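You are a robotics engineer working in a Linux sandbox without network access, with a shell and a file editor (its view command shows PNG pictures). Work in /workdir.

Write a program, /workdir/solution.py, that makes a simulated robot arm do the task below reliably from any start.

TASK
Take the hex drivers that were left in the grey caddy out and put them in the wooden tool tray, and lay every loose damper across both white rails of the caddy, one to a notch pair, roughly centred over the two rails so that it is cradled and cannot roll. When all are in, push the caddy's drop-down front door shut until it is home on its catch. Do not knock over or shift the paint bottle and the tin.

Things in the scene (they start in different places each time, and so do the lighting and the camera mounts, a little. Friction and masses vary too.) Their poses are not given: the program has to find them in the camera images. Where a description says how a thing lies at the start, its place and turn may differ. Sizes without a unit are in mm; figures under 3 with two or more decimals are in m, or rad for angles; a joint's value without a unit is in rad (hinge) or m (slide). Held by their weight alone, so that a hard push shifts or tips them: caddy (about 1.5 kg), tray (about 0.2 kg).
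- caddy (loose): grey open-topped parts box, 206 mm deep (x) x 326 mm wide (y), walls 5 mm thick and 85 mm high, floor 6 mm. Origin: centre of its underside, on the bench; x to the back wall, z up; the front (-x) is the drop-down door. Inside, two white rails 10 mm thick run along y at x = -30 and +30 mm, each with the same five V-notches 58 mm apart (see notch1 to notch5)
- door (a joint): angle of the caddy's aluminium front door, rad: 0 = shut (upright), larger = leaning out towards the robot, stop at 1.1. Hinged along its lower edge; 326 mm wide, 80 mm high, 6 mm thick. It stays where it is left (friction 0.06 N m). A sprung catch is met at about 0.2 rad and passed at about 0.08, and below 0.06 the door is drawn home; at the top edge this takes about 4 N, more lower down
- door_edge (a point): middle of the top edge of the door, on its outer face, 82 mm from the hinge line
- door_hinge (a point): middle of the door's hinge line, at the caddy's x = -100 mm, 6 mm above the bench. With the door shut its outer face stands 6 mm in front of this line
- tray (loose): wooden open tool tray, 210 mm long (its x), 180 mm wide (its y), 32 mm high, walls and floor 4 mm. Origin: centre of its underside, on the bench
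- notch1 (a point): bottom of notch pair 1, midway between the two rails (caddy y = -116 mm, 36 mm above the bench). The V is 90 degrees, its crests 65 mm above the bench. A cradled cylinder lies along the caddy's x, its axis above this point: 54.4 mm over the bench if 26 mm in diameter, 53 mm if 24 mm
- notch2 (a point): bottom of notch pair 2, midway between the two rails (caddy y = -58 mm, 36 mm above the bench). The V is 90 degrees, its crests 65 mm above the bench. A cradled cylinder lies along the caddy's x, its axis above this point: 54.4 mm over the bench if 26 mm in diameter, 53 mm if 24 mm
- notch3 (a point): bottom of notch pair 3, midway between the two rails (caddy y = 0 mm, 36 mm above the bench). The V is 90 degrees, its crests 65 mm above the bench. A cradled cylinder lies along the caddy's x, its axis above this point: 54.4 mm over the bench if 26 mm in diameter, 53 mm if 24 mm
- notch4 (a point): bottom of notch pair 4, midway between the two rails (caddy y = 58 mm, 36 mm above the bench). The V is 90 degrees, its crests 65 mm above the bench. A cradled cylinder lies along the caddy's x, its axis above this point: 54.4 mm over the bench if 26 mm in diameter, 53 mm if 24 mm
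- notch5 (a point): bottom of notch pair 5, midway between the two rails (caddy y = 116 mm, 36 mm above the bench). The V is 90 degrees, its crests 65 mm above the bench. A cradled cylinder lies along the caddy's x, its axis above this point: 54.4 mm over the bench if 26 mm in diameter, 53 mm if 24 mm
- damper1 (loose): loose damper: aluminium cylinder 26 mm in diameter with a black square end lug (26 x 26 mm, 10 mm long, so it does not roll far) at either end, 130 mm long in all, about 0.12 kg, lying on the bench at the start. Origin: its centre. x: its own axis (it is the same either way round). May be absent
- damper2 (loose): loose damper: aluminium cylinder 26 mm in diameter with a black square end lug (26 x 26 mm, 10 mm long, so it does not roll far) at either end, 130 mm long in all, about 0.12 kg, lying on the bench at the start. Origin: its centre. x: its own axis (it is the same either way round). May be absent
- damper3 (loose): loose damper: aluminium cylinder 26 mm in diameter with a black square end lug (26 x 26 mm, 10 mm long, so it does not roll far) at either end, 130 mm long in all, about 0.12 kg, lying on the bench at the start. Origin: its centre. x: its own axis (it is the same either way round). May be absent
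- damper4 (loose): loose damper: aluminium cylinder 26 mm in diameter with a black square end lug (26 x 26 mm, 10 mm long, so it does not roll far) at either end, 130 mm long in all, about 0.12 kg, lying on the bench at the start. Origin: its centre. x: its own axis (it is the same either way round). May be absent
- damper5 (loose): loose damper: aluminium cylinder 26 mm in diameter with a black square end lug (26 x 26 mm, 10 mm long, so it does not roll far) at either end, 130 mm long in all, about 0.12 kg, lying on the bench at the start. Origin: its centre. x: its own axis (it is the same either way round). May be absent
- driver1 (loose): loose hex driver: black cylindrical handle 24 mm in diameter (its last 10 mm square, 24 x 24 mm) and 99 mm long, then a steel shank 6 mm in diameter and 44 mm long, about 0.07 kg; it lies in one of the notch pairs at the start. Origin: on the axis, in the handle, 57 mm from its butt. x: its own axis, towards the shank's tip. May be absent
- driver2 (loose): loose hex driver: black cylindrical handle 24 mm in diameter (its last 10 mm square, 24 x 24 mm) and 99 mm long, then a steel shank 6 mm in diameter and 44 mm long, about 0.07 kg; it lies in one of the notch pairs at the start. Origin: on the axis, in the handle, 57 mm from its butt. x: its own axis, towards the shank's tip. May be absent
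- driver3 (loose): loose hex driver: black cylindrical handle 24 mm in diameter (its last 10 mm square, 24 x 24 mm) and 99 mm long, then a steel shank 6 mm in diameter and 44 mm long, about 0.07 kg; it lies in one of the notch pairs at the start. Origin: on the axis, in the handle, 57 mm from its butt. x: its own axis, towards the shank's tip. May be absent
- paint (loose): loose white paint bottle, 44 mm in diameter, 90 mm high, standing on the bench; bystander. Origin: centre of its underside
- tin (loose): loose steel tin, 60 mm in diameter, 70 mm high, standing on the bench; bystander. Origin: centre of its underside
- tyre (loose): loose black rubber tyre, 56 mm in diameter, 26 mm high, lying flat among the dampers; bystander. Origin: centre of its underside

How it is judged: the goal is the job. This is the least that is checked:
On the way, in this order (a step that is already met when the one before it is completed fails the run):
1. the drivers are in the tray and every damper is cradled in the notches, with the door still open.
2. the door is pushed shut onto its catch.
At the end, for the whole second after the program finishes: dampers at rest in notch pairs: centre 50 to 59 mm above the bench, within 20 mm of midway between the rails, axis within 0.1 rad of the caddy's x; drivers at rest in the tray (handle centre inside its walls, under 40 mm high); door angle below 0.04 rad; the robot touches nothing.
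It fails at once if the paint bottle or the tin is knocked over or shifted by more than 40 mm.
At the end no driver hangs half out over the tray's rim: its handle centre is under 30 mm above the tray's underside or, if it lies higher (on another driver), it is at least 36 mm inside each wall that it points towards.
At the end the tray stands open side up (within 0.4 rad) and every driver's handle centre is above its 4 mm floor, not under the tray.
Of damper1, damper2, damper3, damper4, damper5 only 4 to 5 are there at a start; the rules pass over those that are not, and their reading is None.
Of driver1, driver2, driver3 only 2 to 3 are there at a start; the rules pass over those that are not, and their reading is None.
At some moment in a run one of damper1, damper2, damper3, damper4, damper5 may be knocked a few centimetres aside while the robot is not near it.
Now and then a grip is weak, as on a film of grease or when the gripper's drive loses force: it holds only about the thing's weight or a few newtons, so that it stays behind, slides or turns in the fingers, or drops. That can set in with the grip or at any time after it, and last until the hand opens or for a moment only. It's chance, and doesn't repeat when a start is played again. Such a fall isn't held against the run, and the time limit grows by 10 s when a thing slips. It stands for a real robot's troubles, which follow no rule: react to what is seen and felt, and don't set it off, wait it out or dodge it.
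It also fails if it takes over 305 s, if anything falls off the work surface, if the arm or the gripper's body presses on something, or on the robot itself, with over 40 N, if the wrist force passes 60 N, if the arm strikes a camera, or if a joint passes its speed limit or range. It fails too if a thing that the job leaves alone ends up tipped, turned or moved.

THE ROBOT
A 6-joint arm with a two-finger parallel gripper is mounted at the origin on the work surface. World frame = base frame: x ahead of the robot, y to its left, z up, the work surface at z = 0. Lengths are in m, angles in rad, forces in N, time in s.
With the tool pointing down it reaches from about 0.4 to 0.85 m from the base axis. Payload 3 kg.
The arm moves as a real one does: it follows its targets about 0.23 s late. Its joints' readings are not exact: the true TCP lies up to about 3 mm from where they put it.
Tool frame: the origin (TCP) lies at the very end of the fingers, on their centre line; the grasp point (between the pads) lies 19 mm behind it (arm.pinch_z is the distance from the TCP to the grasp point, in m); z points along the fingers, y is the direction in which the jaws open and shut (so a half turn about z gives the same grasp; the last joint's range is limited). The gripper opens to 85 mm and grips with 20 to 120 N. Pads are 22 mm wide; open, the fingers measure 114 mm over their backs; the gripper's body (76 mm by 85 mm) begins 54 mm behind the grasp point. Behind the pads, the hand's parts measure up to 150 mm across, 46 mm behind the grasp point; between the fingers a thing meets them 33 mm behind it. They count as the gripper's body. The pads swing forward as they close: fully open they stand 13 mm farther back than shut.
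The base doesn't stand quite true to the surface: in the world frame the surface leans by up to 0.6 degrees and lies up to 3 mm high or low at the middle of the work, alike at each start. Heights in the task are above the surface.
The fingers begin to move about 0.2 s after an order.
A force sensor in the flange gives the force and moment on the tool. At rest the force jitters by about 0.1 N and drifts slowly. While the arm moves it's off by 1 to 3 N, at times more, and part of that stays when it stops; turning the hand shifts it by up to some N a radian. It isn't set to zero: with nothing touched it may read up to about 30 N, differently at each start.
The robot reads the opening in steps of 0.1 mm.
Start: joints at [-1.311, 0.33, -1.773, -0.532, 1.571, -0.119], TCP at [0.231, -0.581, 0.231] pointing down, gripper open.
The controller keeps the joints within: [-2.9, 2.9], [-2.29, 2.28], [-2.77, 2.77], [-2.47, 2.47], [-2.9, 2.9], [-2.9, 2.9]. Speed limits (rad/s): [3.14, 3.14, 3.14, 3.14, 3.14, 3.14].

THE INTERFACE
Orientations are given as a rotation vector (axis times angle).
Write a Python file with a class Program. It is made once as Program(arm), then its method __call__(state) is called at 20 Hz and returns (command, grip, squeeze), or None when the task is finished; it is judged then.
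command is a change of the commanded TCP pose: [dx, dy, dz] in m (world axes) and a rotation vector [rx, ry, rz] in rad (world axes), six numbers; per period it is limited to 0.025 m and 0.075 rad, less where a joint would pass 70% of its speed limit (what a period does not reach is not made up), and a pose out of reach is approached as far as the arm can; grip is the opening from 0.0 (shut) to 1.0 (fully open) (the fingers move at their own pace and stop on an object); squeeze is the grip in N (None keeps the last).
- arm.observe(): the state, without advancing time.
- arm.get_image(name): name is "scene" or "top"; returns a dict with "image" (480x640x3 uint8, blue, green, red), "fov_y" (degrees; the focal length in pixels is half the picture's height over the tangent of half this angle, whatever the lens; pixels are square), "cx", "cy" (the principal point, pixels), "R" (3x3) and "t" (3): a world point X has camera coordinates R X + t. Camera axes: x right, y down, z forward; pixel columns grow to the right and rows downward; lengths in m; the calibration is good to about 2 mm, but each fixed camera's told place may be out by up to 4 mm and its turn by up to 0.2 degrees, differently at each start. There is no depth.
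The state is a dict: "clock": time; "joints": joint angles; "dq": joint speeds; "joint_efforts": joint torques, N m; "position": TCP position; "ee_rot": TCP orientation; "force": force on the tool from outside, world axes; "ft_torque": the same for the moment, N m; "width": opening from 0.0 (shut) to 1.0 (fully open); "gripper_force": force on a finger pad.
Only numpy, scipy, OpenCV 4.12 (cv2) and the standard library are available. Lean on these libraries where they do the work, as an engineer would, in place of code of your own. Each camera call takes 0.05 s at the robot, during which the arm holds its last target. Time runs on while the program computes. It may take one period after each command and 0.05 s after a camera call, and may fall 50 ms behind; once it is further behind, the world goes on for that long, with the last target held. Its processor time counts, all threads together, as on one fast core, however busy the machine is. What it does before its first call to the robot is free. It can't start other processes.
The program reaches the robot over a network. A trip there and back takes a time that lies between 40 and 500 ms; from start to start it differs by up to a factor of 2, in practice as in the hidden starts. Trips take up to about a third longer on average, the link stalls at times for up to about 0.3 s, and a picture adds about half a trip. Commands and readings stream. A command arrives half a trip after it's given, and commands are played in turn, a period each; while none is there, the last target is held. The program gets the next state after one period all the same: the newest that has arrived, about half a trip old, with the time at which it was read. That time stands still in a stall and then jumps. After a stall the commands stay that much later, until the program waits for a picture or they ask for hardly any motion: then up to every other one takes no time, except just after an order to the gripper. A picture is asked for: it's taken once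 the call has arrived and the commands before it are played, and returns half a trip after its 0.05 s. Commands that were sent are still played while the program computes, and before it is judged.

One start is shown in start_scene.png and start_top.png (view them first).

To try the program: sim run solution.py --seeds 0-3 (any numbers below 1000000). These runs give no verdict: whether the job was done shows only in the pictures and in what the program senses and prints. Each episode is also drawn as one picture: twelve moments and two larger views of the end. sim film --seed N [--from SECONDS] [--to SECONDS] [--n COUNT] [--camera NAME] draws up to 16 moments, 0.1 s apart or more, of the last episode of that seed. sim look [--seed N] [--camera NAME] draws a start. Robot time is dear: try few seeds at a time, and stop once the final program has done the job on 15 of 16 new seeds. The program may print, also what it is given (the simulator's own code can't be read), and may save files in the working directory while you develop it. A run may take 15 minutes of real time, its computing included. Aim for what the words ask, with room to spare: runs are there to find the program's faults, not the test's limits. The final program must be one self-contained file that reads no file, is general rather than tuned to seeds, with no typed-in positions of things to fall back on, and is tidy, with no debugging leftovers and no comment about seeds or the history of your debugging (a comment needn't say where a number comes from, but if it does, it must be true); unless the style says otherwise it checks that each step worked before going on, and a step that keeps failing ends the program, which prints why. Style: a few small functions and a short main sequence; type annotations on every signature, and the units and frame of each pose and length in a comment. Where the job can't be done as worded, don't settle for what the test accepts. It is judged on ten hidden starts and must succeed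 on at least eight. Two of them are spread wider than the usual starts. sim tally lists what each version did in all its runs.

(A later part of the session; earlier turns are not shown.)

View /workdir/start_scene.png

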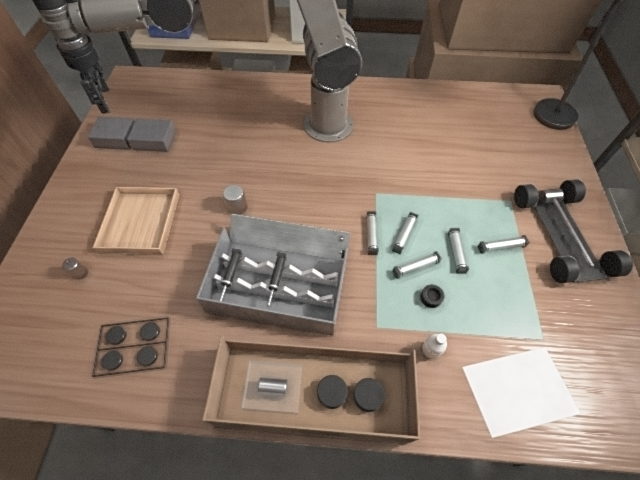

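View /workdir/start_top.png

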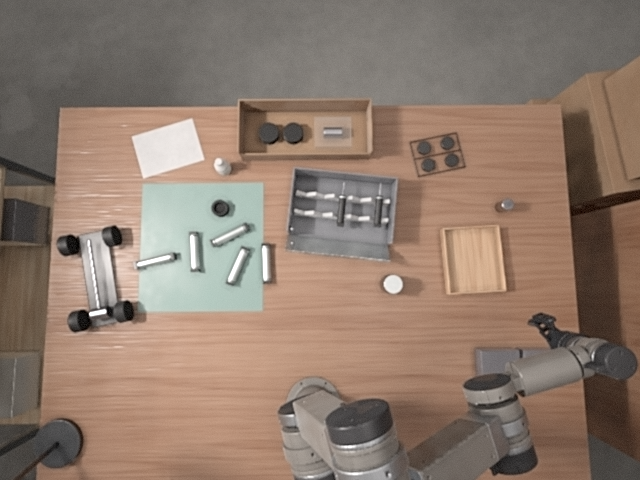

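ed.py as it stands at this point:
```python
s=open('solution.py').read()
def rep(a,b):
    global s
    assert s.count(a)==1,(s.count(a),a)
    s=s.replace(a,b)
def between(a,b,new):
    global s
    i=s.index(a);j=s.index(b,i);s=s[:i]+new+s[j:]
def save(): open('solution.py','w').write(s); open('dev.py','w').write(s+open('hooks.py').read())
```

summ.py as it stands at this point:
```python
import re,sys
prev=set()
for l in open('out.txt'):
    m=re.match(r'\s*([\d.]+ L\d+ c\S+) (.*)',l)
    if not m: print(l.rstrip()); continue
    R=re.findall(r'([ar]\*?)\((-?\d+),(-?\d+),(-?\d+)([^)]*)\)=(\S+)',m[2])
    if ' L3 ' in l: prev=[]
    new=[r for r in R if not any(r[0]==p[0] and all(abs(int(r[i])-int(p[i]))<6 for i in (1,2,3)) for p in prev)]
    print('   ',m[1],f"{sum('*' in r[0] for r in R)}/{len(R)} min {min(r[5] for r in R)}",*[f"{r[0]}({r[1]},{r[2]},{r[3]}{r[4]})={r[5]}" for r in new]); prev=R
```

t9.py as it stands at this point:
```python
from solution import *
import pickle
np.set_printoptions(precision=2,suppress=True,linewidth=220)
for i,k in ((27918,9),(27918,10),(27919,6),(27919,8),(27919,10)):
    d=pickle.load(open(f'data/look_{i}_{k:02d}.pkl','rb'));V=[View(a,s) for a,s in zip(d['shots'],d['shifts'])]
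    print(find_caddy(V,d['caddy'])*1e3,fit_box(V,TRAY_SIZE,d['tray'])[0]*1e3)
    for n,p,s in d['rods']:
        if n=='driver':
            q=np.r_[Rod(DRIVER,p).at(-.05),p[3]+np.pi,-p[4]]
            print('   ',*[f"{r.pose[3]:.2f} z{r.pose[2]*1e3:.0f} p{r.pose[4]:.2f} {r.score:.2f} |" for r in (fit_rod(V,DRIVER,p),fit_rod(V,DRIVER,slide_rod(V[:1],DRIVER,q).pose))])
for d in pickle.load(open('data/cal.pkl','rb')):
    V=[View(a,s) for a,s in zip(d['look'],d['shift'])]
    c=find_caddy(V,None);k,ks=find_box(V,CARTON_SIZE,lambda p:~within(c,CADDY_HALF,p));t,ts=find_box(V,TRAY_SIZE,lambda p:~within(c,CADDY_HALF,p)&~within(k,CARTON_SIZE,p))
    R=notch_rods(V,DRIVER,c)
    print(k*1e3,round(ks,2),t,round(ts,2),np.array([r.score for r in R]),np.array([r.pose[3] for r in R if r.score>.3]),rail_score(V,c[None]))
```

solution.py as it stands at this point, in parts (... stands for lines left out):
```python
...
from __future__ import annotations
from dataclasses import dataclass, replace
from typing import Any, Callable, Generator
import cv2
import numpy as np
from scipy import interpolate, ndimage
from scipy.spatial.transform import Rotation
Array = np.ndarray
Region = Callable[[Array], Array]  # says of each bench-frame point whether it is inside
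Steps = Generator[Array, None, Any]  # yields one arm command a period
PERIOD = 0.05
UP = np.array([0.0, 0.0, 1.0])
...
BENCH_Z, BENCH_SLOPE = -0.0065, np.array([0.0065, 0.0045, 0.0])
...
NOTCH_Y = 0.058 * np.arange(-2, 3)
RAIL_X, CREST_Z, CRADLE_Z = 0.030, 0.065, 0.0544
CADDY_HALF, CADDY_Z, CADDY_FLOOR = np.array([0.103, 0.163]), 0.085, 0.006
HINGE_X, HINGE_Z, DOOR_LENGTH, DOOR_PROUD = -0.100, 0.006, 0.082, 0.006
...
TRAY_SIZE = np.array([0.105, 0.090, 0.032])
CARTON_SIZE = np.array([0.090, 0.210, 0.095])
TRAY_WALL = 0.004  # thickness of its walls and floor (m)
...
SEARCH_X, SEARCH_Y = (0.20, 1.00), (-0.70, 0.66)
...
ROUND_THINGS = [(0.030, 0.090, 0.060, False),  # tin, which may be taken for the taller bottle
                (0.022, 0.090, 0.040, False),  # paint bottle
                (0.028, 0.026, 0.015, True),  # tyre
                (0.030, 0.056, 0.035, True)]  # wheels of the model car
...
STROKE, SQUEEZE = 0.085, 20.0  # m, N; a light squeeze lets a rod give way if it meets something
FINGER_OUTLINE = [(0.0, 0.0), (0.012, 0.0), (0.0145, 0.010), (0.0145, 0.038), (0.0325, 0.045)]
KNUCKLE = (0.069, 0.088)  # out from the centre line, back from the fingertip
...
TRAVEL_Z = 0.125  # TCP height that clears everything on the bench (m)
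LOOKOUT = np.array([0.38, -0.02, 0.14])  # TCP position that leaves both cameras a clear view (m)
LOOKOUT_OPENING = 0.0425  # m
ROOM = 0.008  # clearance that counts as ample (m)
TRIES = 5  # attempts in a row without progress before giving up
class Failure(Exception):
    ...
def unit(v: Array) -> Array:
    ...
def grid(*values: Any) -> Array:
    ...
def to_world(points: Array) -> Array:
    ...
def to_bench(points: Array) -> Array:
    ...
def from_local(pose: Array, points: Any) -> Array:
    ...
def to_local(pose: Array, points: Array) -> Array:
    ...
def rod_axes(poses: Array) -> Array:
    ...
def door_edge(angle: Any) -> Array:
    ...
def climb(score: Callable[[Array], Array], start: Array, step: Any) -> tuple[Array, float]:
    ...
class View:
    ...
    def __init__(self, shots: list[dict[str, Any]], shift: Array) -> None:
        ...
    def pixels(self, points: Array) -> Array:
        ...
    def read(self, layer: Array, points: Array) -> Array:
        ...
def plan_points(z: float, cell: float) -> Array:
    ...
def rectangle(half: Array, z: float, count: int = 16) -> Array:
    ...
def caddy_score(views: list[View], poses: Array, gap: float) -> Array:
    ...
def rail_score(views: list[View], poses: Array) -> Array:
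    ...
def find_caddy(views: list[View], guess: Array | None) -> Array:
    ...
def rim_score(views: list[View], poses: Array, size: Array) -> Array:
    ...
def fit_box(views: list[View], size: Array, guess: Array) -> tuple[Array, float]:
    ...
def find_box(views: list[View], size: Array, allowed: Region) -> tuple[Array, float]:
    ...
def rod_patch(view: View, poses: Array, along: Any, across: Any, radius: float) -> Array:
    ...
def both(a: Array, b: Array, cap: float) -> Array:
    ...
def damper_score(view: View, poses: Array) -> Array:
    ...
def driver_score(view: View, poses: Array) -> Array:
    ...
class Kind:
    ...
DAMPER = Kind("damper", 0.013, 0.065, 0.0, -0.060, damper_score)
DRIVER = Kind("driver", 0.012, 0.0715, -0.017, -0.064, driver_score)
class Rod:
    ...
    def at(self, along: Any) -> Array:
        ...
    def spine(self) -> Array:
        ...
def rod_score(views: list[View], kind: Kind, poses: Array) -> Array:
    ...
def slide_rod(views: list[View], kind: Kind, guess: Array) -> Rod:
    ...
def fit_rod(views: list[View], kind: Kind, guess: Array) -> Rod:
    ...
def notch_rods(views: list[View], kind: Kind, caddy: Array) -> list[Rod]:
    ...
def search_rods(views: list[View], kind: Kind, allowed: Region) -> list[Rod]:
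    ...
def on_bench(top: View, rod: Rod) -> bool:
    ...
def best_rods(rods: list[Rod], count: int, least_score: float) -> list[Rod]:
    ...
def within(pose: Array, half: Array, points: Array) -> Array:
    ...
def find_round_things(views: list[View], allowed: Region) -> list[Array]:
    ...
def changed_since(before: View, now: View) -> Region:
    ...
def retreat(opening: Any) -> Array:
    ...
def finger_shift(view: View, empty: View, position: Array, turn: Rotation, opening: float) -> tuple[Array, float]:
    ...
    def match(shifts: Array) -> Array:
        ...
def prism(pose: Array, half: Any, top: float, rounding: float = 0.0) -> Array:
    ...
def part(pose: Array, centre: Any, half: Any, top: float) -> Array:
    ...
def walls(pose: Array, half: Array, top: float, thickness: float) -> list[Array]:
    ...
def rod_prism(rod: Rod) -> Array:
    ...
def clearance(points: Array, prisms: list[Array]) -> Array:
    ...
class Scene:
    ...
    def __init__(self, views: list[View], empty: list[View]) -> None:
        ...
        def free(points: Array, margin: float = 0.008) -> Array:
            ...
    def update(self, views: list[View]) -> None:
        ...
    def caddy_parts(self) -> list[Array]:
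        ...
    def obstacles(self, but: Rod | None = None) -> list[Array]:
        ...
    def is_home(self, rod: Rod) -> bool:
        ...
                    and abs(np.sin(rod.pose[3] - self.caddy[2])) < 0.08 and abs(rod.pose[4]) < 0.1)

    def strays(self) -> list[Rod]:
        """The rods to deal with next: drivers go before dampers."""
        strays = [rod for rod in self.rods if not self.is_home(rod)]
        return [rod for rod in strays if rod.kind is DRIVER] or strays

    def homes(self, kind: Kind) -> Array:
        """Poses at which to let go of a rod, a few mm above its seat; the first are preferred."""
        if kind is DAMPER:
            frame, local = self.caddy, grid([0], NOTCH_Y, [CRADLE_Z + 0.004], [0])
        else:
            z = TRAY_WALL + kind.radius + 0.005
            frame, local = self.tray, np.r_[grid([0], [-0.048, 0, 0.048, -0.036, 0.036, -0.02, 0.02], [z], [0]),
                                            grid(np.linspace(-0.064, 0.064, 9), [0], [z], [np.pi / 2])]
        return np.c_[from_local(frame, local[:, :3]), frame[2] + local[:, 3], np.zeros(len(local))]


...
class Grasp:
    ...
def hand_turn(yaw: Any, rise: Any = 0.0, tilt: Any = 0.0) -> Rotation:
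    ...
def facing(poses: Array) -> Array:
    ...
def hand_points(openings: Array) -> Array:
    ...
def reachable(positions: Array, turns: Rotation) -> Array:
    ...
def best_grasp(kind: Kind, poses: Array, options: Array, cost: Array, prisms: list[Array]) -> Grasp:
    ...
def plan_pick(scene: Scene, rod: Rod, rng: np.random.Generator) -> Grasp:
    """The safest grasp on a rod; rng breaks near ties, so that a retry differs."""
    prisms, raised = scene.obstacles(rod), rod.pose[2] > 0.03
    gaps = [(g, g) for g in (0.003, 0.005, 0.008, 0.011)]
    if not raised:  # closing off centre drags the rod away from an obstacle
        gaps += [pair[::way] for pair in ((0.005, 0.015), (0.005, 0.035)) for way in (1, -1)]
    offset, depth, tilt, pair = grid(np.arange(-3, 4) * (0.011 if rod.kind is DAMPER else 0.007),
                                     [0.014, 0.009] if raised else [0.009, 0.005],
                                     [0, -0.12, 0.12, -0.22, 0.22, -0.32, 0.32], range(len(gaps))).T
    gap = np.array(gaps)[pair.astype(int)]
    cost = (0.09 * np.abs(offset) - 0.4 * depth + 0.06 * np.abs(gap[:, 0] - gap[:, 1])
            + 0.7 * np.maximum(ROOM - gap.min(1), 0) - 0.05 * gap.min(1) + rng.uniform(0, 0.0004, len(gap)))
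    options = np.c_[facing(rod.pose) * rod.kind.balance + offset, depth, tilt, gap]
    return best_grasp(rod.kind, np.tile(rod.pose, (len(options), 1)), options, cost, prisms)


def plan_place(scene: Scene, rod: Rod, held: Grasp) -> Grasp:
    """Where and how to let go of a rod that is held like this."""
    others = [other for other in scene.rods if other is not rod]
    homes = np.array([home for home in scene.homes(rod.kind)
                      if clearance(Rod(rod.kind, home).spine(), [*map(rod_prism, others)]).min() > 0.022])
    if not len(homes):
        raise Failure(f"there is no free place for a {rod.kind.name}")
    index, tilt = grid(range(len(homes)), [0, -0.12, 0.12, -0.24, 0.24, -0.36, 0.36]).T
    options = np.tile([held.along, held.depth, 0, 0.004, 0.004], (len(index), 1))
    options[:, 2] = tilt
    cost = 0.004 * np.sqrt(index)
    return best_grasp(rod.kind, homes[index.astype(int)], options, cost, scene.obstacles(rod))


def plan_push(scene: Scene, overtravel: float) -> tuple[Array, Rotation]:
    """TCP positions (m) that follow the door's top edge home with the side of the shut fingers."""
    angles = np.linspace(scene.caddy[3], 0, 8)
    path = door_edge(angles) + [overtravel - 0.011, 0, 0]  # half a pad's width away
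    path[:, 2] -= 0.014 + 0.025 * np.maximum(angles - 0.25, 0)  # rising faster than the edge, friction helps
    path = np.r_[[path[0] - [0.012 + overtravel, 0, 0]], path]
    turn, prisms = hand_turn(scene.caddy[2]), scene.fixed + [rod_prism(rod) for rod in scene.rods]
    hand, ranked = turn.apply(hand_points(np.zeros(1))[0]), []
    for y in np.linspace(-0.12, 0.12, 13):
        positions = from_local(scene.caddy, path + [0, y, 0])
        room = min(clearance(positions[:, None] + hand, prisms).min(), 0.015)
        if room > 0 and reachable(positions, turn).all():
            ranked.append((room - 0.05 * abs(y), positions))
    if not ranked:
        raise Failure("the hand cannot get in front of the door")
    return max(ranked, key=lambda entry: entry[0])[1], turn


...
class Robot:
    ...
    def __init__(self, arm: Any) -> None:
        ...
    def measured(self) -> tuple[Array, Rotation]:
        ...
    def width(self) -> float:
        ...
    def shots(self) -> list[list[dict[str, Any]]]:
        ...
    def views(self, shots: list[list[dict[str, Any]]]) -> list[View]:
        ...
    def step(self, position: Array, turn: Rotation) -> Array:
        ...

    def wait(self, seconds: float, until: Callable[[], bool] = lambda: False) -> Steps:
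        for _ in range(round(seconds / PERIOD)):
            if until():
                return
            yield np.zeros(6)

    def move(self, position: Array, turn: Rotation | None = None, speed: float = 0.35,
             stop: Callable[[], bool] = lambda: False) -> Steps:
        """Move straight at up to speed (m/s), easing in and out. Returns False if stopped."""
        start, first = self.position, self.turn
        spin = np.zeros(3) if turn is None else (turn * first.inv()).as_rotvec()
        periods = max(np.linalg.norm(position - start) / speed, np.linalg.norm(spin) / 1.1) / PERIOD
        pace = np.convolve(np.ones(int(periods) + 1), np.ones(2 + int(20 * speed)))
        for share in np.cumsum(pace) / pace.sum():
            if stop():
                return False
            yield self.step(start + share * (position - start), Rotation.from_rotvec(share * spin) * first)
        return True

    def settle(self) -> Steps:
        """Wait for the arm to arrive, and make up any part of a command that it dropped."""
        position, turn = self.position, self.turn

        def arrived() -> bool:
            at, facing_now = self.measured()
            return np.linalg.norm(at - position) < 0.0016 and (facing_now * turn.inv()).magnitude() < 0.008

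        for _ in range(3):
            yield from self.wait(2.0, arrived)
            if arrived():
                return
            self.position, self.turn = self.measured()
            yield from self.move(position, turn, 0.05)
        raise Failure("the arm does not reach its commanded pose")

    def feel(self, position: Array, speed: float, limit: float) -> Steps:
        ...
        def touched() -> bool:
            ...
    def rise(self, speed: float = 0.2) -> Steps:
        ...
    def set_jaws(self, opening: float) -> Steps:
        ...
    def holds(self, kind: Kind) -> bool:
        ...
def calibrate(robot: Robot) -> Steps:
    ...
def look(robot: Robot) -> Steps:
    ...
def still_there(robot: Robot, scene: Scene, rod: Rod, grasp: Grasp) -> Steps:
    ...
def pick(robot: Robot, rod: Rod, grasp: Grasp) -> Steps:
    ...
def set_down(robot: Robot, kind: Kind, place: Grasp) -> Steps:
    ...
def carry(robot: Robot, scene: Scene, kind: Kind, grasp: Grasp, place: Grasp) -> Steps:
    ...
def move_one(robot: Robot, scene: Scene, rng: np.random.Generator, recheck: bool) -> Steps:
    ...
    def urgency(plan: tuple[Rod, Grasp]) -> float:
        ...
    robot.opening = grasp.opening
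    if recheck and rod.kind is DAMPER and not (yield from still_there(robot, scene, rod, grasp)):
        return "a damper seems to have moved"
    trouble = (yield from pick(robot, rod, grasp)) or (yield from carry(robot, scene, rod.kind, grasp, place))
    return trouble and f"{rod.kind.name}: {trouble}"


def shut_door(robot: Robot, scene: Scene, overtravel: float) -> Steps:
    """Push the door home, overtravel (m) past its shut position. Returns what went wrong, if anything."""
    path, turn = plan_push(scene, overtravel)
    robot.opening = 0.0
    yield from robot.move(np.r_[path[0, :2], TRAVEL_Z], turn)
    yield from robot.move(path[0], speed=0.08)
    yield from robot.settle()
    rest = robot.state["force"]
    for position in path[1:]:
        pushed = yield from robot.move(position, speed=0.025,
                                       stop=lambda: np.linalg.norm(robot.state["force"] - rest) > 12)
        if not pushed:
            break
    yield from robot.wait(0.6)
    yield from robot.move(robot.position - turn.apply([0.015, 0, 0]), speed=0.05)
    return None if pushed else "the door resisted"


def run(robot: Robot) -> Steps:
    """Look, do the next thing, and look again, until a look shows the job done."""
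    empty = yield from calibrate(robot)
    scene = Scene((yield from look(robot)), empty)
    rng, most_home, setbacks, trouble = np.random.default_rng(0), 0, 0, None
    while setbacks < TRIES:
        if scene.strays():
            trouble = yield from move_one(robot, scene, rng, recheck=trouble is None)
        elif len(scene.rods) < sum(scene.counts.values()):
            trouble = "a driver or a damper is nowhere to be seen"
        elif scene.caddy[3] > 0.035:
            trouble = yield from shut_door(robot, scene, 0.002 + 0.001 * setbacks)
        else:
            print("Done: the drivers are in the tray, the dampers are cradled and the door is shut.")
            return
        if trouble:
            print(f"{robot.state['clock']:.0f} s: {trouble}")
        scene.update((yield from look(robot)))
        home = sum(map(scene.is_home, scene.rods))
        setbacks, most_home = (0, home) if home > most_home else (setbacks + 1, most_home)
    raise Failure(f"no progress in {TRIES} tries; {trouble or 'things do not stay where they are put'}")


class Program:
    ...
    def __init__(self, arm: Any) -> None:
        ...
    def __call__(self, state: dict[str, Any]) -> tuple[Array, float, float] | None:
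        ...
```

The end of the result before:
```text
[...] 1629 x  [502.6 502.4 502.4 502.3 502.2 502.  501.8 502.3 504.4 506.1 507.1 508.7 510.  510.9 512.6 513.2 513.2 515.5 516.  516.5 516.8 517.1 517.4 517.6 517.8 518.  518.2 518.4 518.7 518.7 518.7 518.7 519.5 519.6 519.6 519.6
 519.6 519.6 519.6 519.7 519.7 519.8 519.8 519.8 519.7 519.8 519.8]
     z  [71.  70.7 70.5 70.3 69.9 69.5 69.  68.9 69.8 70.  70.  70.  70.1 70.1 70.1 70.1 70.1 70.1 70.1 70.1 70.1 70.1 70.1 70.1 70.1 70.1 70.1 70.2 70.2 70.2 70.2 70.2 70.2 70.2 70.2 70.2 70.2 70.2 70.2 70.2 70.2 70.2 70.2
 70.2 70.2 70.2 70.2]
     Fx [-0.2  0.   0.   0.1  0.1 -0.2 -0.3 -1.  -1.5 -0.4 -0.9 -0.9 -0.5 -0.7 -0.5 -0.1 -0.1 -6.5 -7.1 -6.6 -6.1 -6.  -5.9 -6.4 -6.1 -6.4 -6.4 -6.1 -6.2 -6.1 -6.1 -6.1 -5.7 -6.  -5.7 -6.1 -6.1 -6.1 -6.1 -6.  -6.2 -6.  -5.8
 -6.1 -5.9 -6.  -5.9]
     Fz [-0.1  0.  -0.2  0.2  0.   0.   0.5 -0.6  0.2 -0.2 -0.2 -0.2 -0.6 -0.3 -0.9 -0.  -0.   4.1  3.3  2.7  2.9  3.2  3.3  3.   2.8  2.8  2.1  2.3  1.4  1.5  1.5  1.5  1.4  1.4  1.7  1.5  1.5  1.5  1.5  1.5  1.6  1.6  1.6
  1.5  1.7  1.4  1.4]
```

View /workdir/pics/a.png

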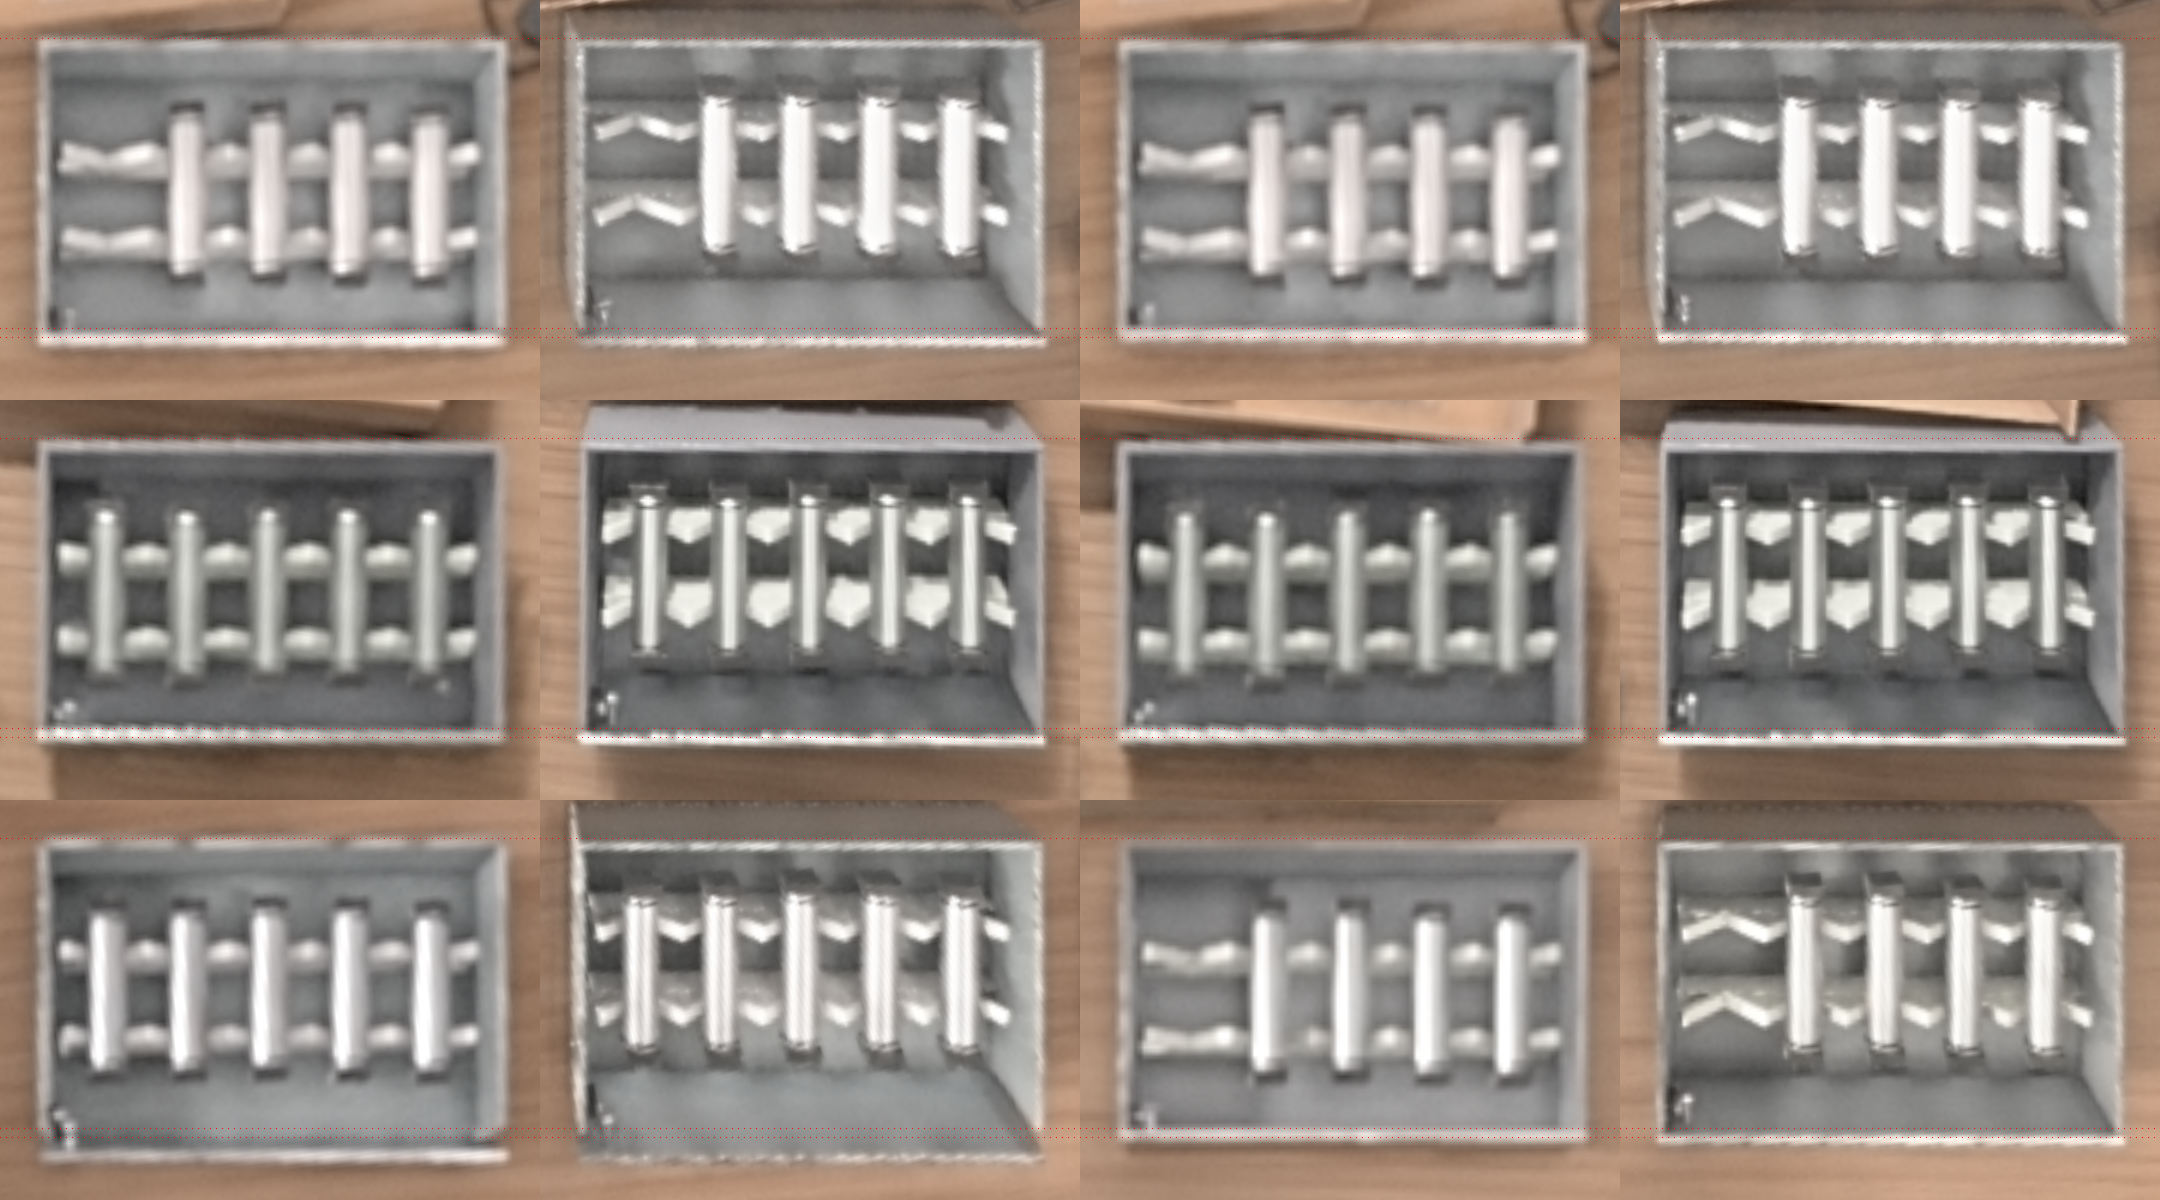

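```bash
cd /workdir; python3 - <<'E'
from ed import *
between("    def move(self","    def settle",'''    def move(self, path: Array, turn: Rotation | None = None, speed: float = 0.35,
             stop: Callable[[], bool] = lambda: False) -> Steps:
        """Move to a position, or through rows of them (m), at up to speed (m/s). False if stopped."""
        path, first = np.vstack([self.position, path]), self.turn
        way = np.r_[0, np.cumsum(np.linalg.norm(np.diff(path, axis=0), axis=1))]
        spin = np.zeros(3) if turn is None else (turn * first.inv()).as_rotvec()
        periods = max(way[-1] / speed, np.linalg.norm(spin) / 1.1) / PERIOD
        pace = np.convolve(np.ones(int(periods) + 1), np.ones(2 + int(20 * speed)))  # eases in and out
        for share in np.cumsum(pace) / pace.sum():
            if stop():
                return False
            position = np.array([np.interp(share * way[-1], way, column) for column in path.T])
            yield self.step(position, Rotation.from_rotvec(share * spin) * first)
        return True

''')
between("    angles = np.linspace(scene.caddy[3]","    turn, prisms = hand_turn",'''    angles = np.linspace(scene.caddy[3], 0, 8)
    path = door_edge(angles) + [overtravel - 0.011, 0, 0]  # half a pad's width away
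    path[:, 2] -= 0.014 + 0.02 * np.maximum(angles - 0.25, 0)  # rising faster than the edge, friction helps
    run_up = [overtravel + 0.013 + 0.04 * max(0.6 - angles[0], 0), 0, 0.014 * angles[0]]
    path = np.vstack([path[0] - run_up, path])
    path[:, 2] = path[:, 2].clip(0.008)
''')
between("def shut_door","def run(",'''def shut_door(robot: Robot, scene: Scene, retries: int) -> Steps:
    """Push the door through its catch, then feel for it at home.

    The catch can take more force than the bench's friction bears, so the push is
    brisk enough for the caddy's inertia to hold it, and brisker on each retry.
    """
    path, turn = plan_push(scene, 0.002 * retries)
    ahead = turn.apply([1.0, 0, 0])
    robot.opening = 0.0
    yield from robot.move(np.r_[path[0, :2], TRAVEL_Z], turn)
    yield from robot.move(path[0], speed=0.08)
    yield from robot.settle()
    rest = robot.state["force"]

    def resistance() -> float:
        return (rest - robot.state["force"]) @ ahead

    yield from robot.move(path[1:], speed=0.11 + 0.03 * retries, stop=lambda: resistance() > 20)
    yield from robot.wait(0.7, lambda: resistance() > 20)
    yield from robot.move(robot.position + 0.010 * ahead, speed=0.004, stop=lambda: resistance() > 2.7)
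    yield from robot.move(robot.position - 0.015 * ahead, speed=0.05)


''')
rep('''        elif scene.caddy[3] > 0.035:
            trouble = yield from shut_door(robot, scene, 0.002 + 0.001 * setbacks)
''','''        elif scene.caddy[3] > 0.11:  # after a push the door is either home or short of the catch at 0.2
            trouble = "the door did not pass its catch" if pushes else None
            yield from shut_door(robot, scene, pushes)
            pushes += 1
''')
rep("rng, most_home, setbacks, trouble = np.random.default_rng(0), 0, 0, None","rng, most_home, setbacks, pushes, trouble = np.random.default_rng(0), 0, 0, 0, None")
between("    def homes(","# ----",'''    def seats(self, kind: Kind) -> Array:
        """Poses (x, y, z, yaw, 0) in which a rod may be left, the preferred ones first."""
        if kind is DAMPER:
            frame, local = self.caddy, grid([0], NOTCH_Y, [CRADLE_Z], [0])
        else:
            z = TRAY_WALL + kind.radius + 0.001
            frame, local = self.tray, np.r_[grid([0], [-0.049, 0, 0.049, -0.036, 0.036, -0.02, 0.02], [z], [0]),
                                            grid(np.linspace(-0.064, 0.064, 9), [0], [z], [np.pi / 2])]
        return np.c_[from_local(frame, local[:, :3]), frame[2] + local[:, 3], np.zeros(len(local))]


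''')
between("    others = [other for other in scene.rods if","def plan_push",'''    others = [rod_prism(other) for other in scene.rods if other is not rod]
    seats = np.array([seat for seat in scene.seats(rod.kind)
                      if clearance(Rod(rod.kind, seat).spine(), others).min() > rod.kind.radius + 0.005])
    if not len(seats):
        raise Failure(f"there is no free place for a {rod.kind.name}")
    index, slide, drop, tilt = grid(range(len(seats)), [0, -0.005, 0.005], [0.004, 0.024],
                                    [0, -0.12, 0.12, -0.24, 0.24, -0.36, 0.36]).T
    poses = seats[index.astype(int)]
    poses[:, :3] += slide[:, None] * rod_axes(poses) + drop[:, None] * UP
    options = np.tile([held.along, held.depth, 0, 0.0035, 0.0035], (len(index), 1))
    options[:, 2] = tilt
    cost = 0.005 * np.sqrt(index) + 0.3 * np.abs(slide) + 0.3 * drop
    return best_grasp(rod.kind, poses, options, cost, scene.obstacles(rod))


''')
rep('"""Where and how to let go of a rod that is held like this."""','"""Where and how to let go of a rod held like this: just above a seat, higher if the hand needs it."""')
rep("cost = (0.09 * np.abs(offset)","cost = (0.12 * np.abs(offset)")
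rep("TRIES = 5","TRIES = 6")
save()
E
python3 - <<'E'
from solution import *
import pickle
np.set_printoptions(precision=2,suppress=True,linewidth=220)
L=pickle.load(open('data/log_1623.pkl','rb'))
for e in [e for e in L if 90.3<e['clock']<92.3][::2]: print(round(e['clock'],2),e['where'],round(e['width']*85,1),round(e['gripper_force'],1),e['force'],e['position'][2])
d=pickle.load(open('data/cal.pkl','rb'))[2];V=[View(a,s) for a,s in zip(d['look'],d['shift'])];S=Scene(V,V);S.rods=S.rods[3:]
G=plan_pick(S,S.rods[0],np.random.default_rng(0))
for al in (0,.011,.022,.033):
    P=plan_place(S,S.rods[0],replace(G,along=al));print(al,to_local(S.caddy,P.position)*1e3,P.room,P.turn.apply(UP))
E
sim run dev.py --seeds 2,4,5,6 > out.txt; python3 summ.py
```

```text
90.33 move_one/pick/feel/wait 42.0 0.0 [  2.65   8.21 -13.15] 0.0056808954530657915
90.42 move_one/pick/feel/wait 42.0 0.0 [  3.33   7.65 -13.06] 0.0034332996116191797
90.53 move_one/pick/set_jaws/wait 42.0 0.0 [  3.54   7.65 -13.36] 0.002199722767583106
90.62 move_one/pick/set_jaws/wait 42.0 0.0 [  2.67   7.66 -12.97] 0.0016926854588992374
90.72 move_one/pick/set_jaws/wait 42.0 0.0 [  2.6    8.24 -13.15] 0.0014983832404715097
90.82 move_one/pick/set_jaws/wait 32.5 0.0 [  2.63   8.36 -12.77] 0.0014102595190841546
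90.92 move_one/pick/set_jaws/wait 24.9 21.5 [  2.61   8.28 -11.15] 0.001532387312998592
91.02 move_one/pick/set_jaws/wait 24.9 21.5 [  2.47   8.36 -11.07] 0.0015349794697748706
91.04 move_one/pick/rise/move 24.9 21.5 [  2.22   8.38 -11.25] 0.0015341987874319396
91.21 move_one/pick/rise/move 25.7 2.6 [  2.43   8.23 -12.82] 0.0015198245280182363
91.32 move_one/pick/rise/move 25.7 2.6 [  2.5    8.39 -12.8 ] 0.0015232012470118364
91.42 move_one/pick/rise/move 25.7 2.6 [  1.87   7.22 -15.11] 0.0016600986146192084
91.53 move_one/pick/rise/move 25.7 2.4 [  3.64   7.68 -14.57] 0.006991111619436614
91.62 move_one/pick/rise/move 22.4 1.0 [  2.58   7.42 -12.31] 0.016827047606066174
91.72 move_one/pick/rise/move 6.7 0.0 [  3.49   7.69 -13.15] 0.027394496509754382
91.82 move_one/pick/rise/move 0.0 0.0 [  4.2    7.01 -11.85] 0.037509795952301486
91.92 move_one/pick/rise/move 0.0 0.0 [  3.93   8.09 -13.19] 0.048885942580414565
92.02 move_one/pick/rise/move 0.0 0.0 [  4.52   8.37 -13.3 ] 0.06017122496995027
92.12 move_one/pick/rise/move 0.0 0.0 [  3.44   8.37 -13.03] 0.07181635542944394
92.13 move_one/pick/rise/move 0.0 0.0 [  3.33   7.68 -12.74] 0.07267996580486093
92.13 look/rise/move 0.0 0.0 [  3.33   7.68 -12.74] 0.07267996580486093
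0 [  -0.  -116.    49.4] 0.007452930629179956 [-0. -0. -1.]
0.011 [   6.  -116.    49.4] 0.007452930629179948 [-0. -0. -1.]
0.022 [  22.  -116.    69.4] 0.004591228745043099 [-0. -0. -1.]
0.033 [  33.  -116.    69.4] 0.004591228745043099 [-0. -0. -1.]
seed 2: ran (158.97 s, 11.3 s of it while the program computed)
  peaks (forces smoothed over 0.04 s; joint_speed as a share of its limit): {'wrist_N': 4.19, 'joint_speed': 0.5}
  printed:
    id 14827 shifts [-0.9 -1.7  1.8  0.9]
    12.7 L3 c(573,-111,-0.100,d0.52) 0/8 min 0.62 a(-152,368,13)=0.95 a(-11,423,13)=1.13 a(-266,431,13)=0.98 a(-167,580,13)=1.06 a(-118,597,13)=1.10 r(13,-115,53)=0.69 r(18,0,53)=0.66 r(14,59,53)=0.62
    29.7 L4 c(573,-111,-0.099,d0.53) 1/8 min 0.62 r*(1,-47,16)=0.97
            tight [room 8.0 al -17 d 14 op 40 tilt 0.22] [room 5.2 al -17 d 14 op 31 tilt 0.00]
    45.4 L5 c(573,-110,-0.097,d0.53) 2/8 min 0.57 r*(-1,2,16)=0.93
            tight [room 8.0 al -17 d 14 op 40 tilt 0.00] [room 5.6 al -17 d 14 op 31 tilt 0.00]
    60.8 L6 c(573,-110,-0.097,d0.53) 3/8 min 0.81 a(-198,612,13)=1.10 r*(-0,51,16)=0.81
    79.2 L7 c(573,-110,-0.099,d0.53) 4/8 min 0.81 a*(1,-115,53)=0.97
    96.1 L8 c(573,-110,-0.099,d0.53) 5/8 min 0.81 a*(2,-58,53)=0.93
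    113.2 L9 c(573,-110,-0.099,d0.53) 6/8 min 0.80 a*(2,1,54)=0.94
    130.7 L10 c(573,-110,-0.099,d0.53) 7/8 min 0.81 a*(1,59,53)=0.93
    148.2 L11 c(573,-110,-0.099,d0.54) 8/8 min 0.80 a*(1,118,53)=0.99
    156.2 L12 c(576,-110,-0.099,d0.05) 8/8 min 0.81
    Done: the drivers are in the tray, the dampers are cradled and the door is shut.
seed 4: ran (192.62 s, 13.61 s of it while the program computed)
  peaks (forces smoothed over 0.04 s; joint_speed as a share of its limit): {'wrist_N': 5.9, 'joint_speed': 0.5}
  printed:
    id 14829 shifts [-1.   0.8  0.8 -0.9]
    12.5 L3 c(618,-39,-0.102,d0.80) 0/6 min 0.52 a(-207,302,13)=0.83 a(-36,328,13)=0.90 a(-330,325,13)=0.88 a(-128,486,13)=0.89 r(17,1,53)=0.66 r(8,59,53)=0.52
    29.5 L4 c(618,-39,-0.102,d0.80) 1/6 min 0.52 r*(0,-51,16)=0.86
    45.8 L5 c(618,-39,-0.102,d0.80) 1/6 min 0.50 r(-53,-1,16)=0.50
    60.2 L6 c(618,-39,-0.101,d0.80) 1/6 min 0.80 r(53,-1,25 p0.12)=0.89
    79.2 L7 c(618,-39,-0.101,d0.80) 1/6 min 0.48 r(-52,-2,16)=0.48
    93.6 L8 c(618,-39,-0.101,d0.80) 1/6 min 0.80 r(58,-6,16)=0.90
            tight [room 2.3 al -17 d 9 op 30 tilt 0.00] [room 7.9 al -17 d 9 op 31 tilt 0.00]
    112.9 L9 c(618,-39,-0.102,d0.80) 2/6 min 0.80 r*(-7,-0,16)=0.92
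    130.0 L10 c(618,-39,-0.101,d0.80) 3/6 min 0.78 a*(1,-115,52)=0.94
    147.4 L11 c(618,-39,-0.101,d0.80) 4/6 min 0.82 a*(2,-57,51)=0.91
    164.5 L12 c(618,-39,-0.101,d0.80) 5/6 min 0.82 a*(1,1,51)=0.82
    181.4 L13 c(618,-39,-0.101,d0.80) 6/6 min 0.82 a*(0,60,53)=0.88
    189.9 L14 c(620,-39,-0.097,d0.02) 6/6 min 0.82
    Done: the drivers are in the tray, the dampers are cradled and the door is shut.
seed 5: ran (108.31 s, 10.53 s of it while the program computed)
  peaks (forces smoothed over 0.04 s; joint_speed as a share of its limit): {'wrist_N': 4.65, 'joint_speed': 0.5}
  printed:
    id 14831 shifts [-0.8  0.2  0.   0.2]
    13.0 L3 c(629,-161,-0.054,d0.45) 0/8 min 0.47 a(-4,385,13)=0.91 a(-90,400,13)=1.08 a(-255,416,13)=0.81 a(-213,559,13)=0.87 a(-93,593,13)=1.14 r(16,-115,53)=0.65 r(12,1,53)=0.47 r(18,59,53)=0.59
    30.2 L4 c(629,-161,-0.054,d0.45) 1/8 min 0.61 r*(-1,-49,16)=1.01
            tight [room 8.0 al -17 d 14 op 46 tilt 0.00] [room 6.5 al -17 d 14 op 31 tilt 0.00]
    46.8 L5 c(629,-161,-0.055,d0.45) 2/8 min 0.66 r*(-1,-0,16)=0.99
            tight [room 8.0 al -17 d 14 op 40 tilt 0.22] [room 6.0 al -17 d 14 op 31 tilt 0.00]
    62.7 L6 c(629,-160,-0.056,d0.45) 2/8 min 0.35 a(-73,555,13)=1.16 r(-54,49,16)=0.35
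            tight [room 5.4 al 17 d 9 op 34 tilt 0.00] [room 6.6 al 17 d 9 op 31 tilt 0.00]
    77.9 L7 c(629,-160,-0.056,d0.45) 2/8 min 0.80 r(54,50,27 p0.15)=0.81
            tight [room 6.4 al -17 d 9 op 30 tilt 0.15] [room 7.0 al -17 d 9 op 31 tilt 0.00]
    97.7 L8 c(629,-160,-0.055,d0.45) 2/8 min 0.28 r(6,-76,47)=0.28
    98 s: there is no room to grip a driver
    100.3 L9 c(629,-160,-0.055,d0.45) 2/8 min 0.27
    100 s: there is no room to grip a driver
    102.8 L10 c(629,-160,-0.055,d0.45) 2/8 min 0.27
    103 s: there is no room to grip a driver
    105.3 L11 c(629,-160,-0.055,d0.45) 2/8 min 0.28
    Gave up: no progress in 6 tries; there is no room to grip a driver.
seed 6: ran (147.68 s, 12.73 s of it while the program computed)
  peaks (forces smoothed over 0.04 s; joint_speed as a share of its limit): {'wrist_N': 8.9, 'joint_speed': 0.5}
  printed:
    id 14833 shifts [0.  0.6 0.8 0.6]
    13.0 L3 c(650,-170,-0.026,d0.74) 0/7 min 0.60 a(-277,395,13)=0.87 a(-51,456,13)=0.95 a(-120,563,13)=0.89 a(-246,636,13)=0.60 a(-290,804,13)=0.61 r(18,1,53)=0.62 r(17,59,53)=0.64
    30.6 L4 c(650,-170,-0.025,d0.74) 1/7 min 0.61 a(-236,701,13)=0.68 r*(1,-50,16)=1.03
    47.2 L5 c(651,-170,-0.026,d0.75) 2/7 min 0.61 r*(2,-0,16)=1.02
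    65.0 L6 c(651,-170,-0.025,d0.75) 3/7 min 0.61 a*(4,-116,52)=0.92
    83.4 L7 c(651,-170,-0.026,d0.75) 4/7 min 0.66 a(45,-157,74)=0.66 a*(3,-58,53)=0.91
            tight [room 3.4 al 0 d 9 op 48 tilt 0.22] [room 8.0 al 0 d 9 op 33 tilt 0.00]
    91 s: damper: the fingers did not close on it
    94.2 L8 c(650,-165,-0.021,d0.75) 4/7 min 0.60
            tight [room 4.4 al 0 d 9 op 48 tilt 0.12] [room 8.0 al 0 d 9 op 33 tilt 0.00]
    101 s: damper: the fingers did not close on it
    104.1 L9 c(649,-160,-0.014,d0.75) 4/7 min 0.66 a(44,-159,69)=0.66 a(-111,554,13)=0.90 a(-227,693,13)=0.67
            tight [room 3.9 al 11 d 9 op 48 tilt 0.32] [room 8.0 al 11 d 9 op 33 tilt 0.00]
    111 s: damper: the fingers did not close on it
    114.2 L10 c(649,-158,-0.011,d0.75) 4/7 min 0.67
            tight [room 3.8 al 11 d 9 op 48 tilt 0.32] [room 8.0 al 11 d 9 op 33 tilt 0.00]
    122 s: damper: the fingers did not close on it
    124.6 L11 c(648,-156,-0.006,d0.74) 4/7 min 0.67 a(52,-160,67)=0.67
            tight [room 4.0 al 0 d 9 op 48 tilt 0.32] [room 8.0 al 0 d 9 op 33 tilt 0.00]
    132 s: damper: the fingers did not close on it
    134.8 L12 c(648,-155,-0.005,d0.75) 4/7 min 0.67
            tight [room 3.9 al 0 d 9 op 48 tilt 0.32] [room 8.0 al 0 d 9 op 33 tilt 0.00]
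    142 s: damper: the fingers did not close on it
    144.8 L13 c(648,-155,-0.005,d0.75) 4/7 min 0.68
    Gave up: no progress in 6 tries; damper: the fingers did not close on it.
seed 2 drawn, picture: /workdir/pics/film_48_2.png
seed 4 drawn, picture: /workdir/pics/film_48_4.png
seed 5 drawn, picture: /workdir/pics/film_48_5.png
seed 6 drawn, picture: /workdir/pics/film_48_6.png
4 run
```

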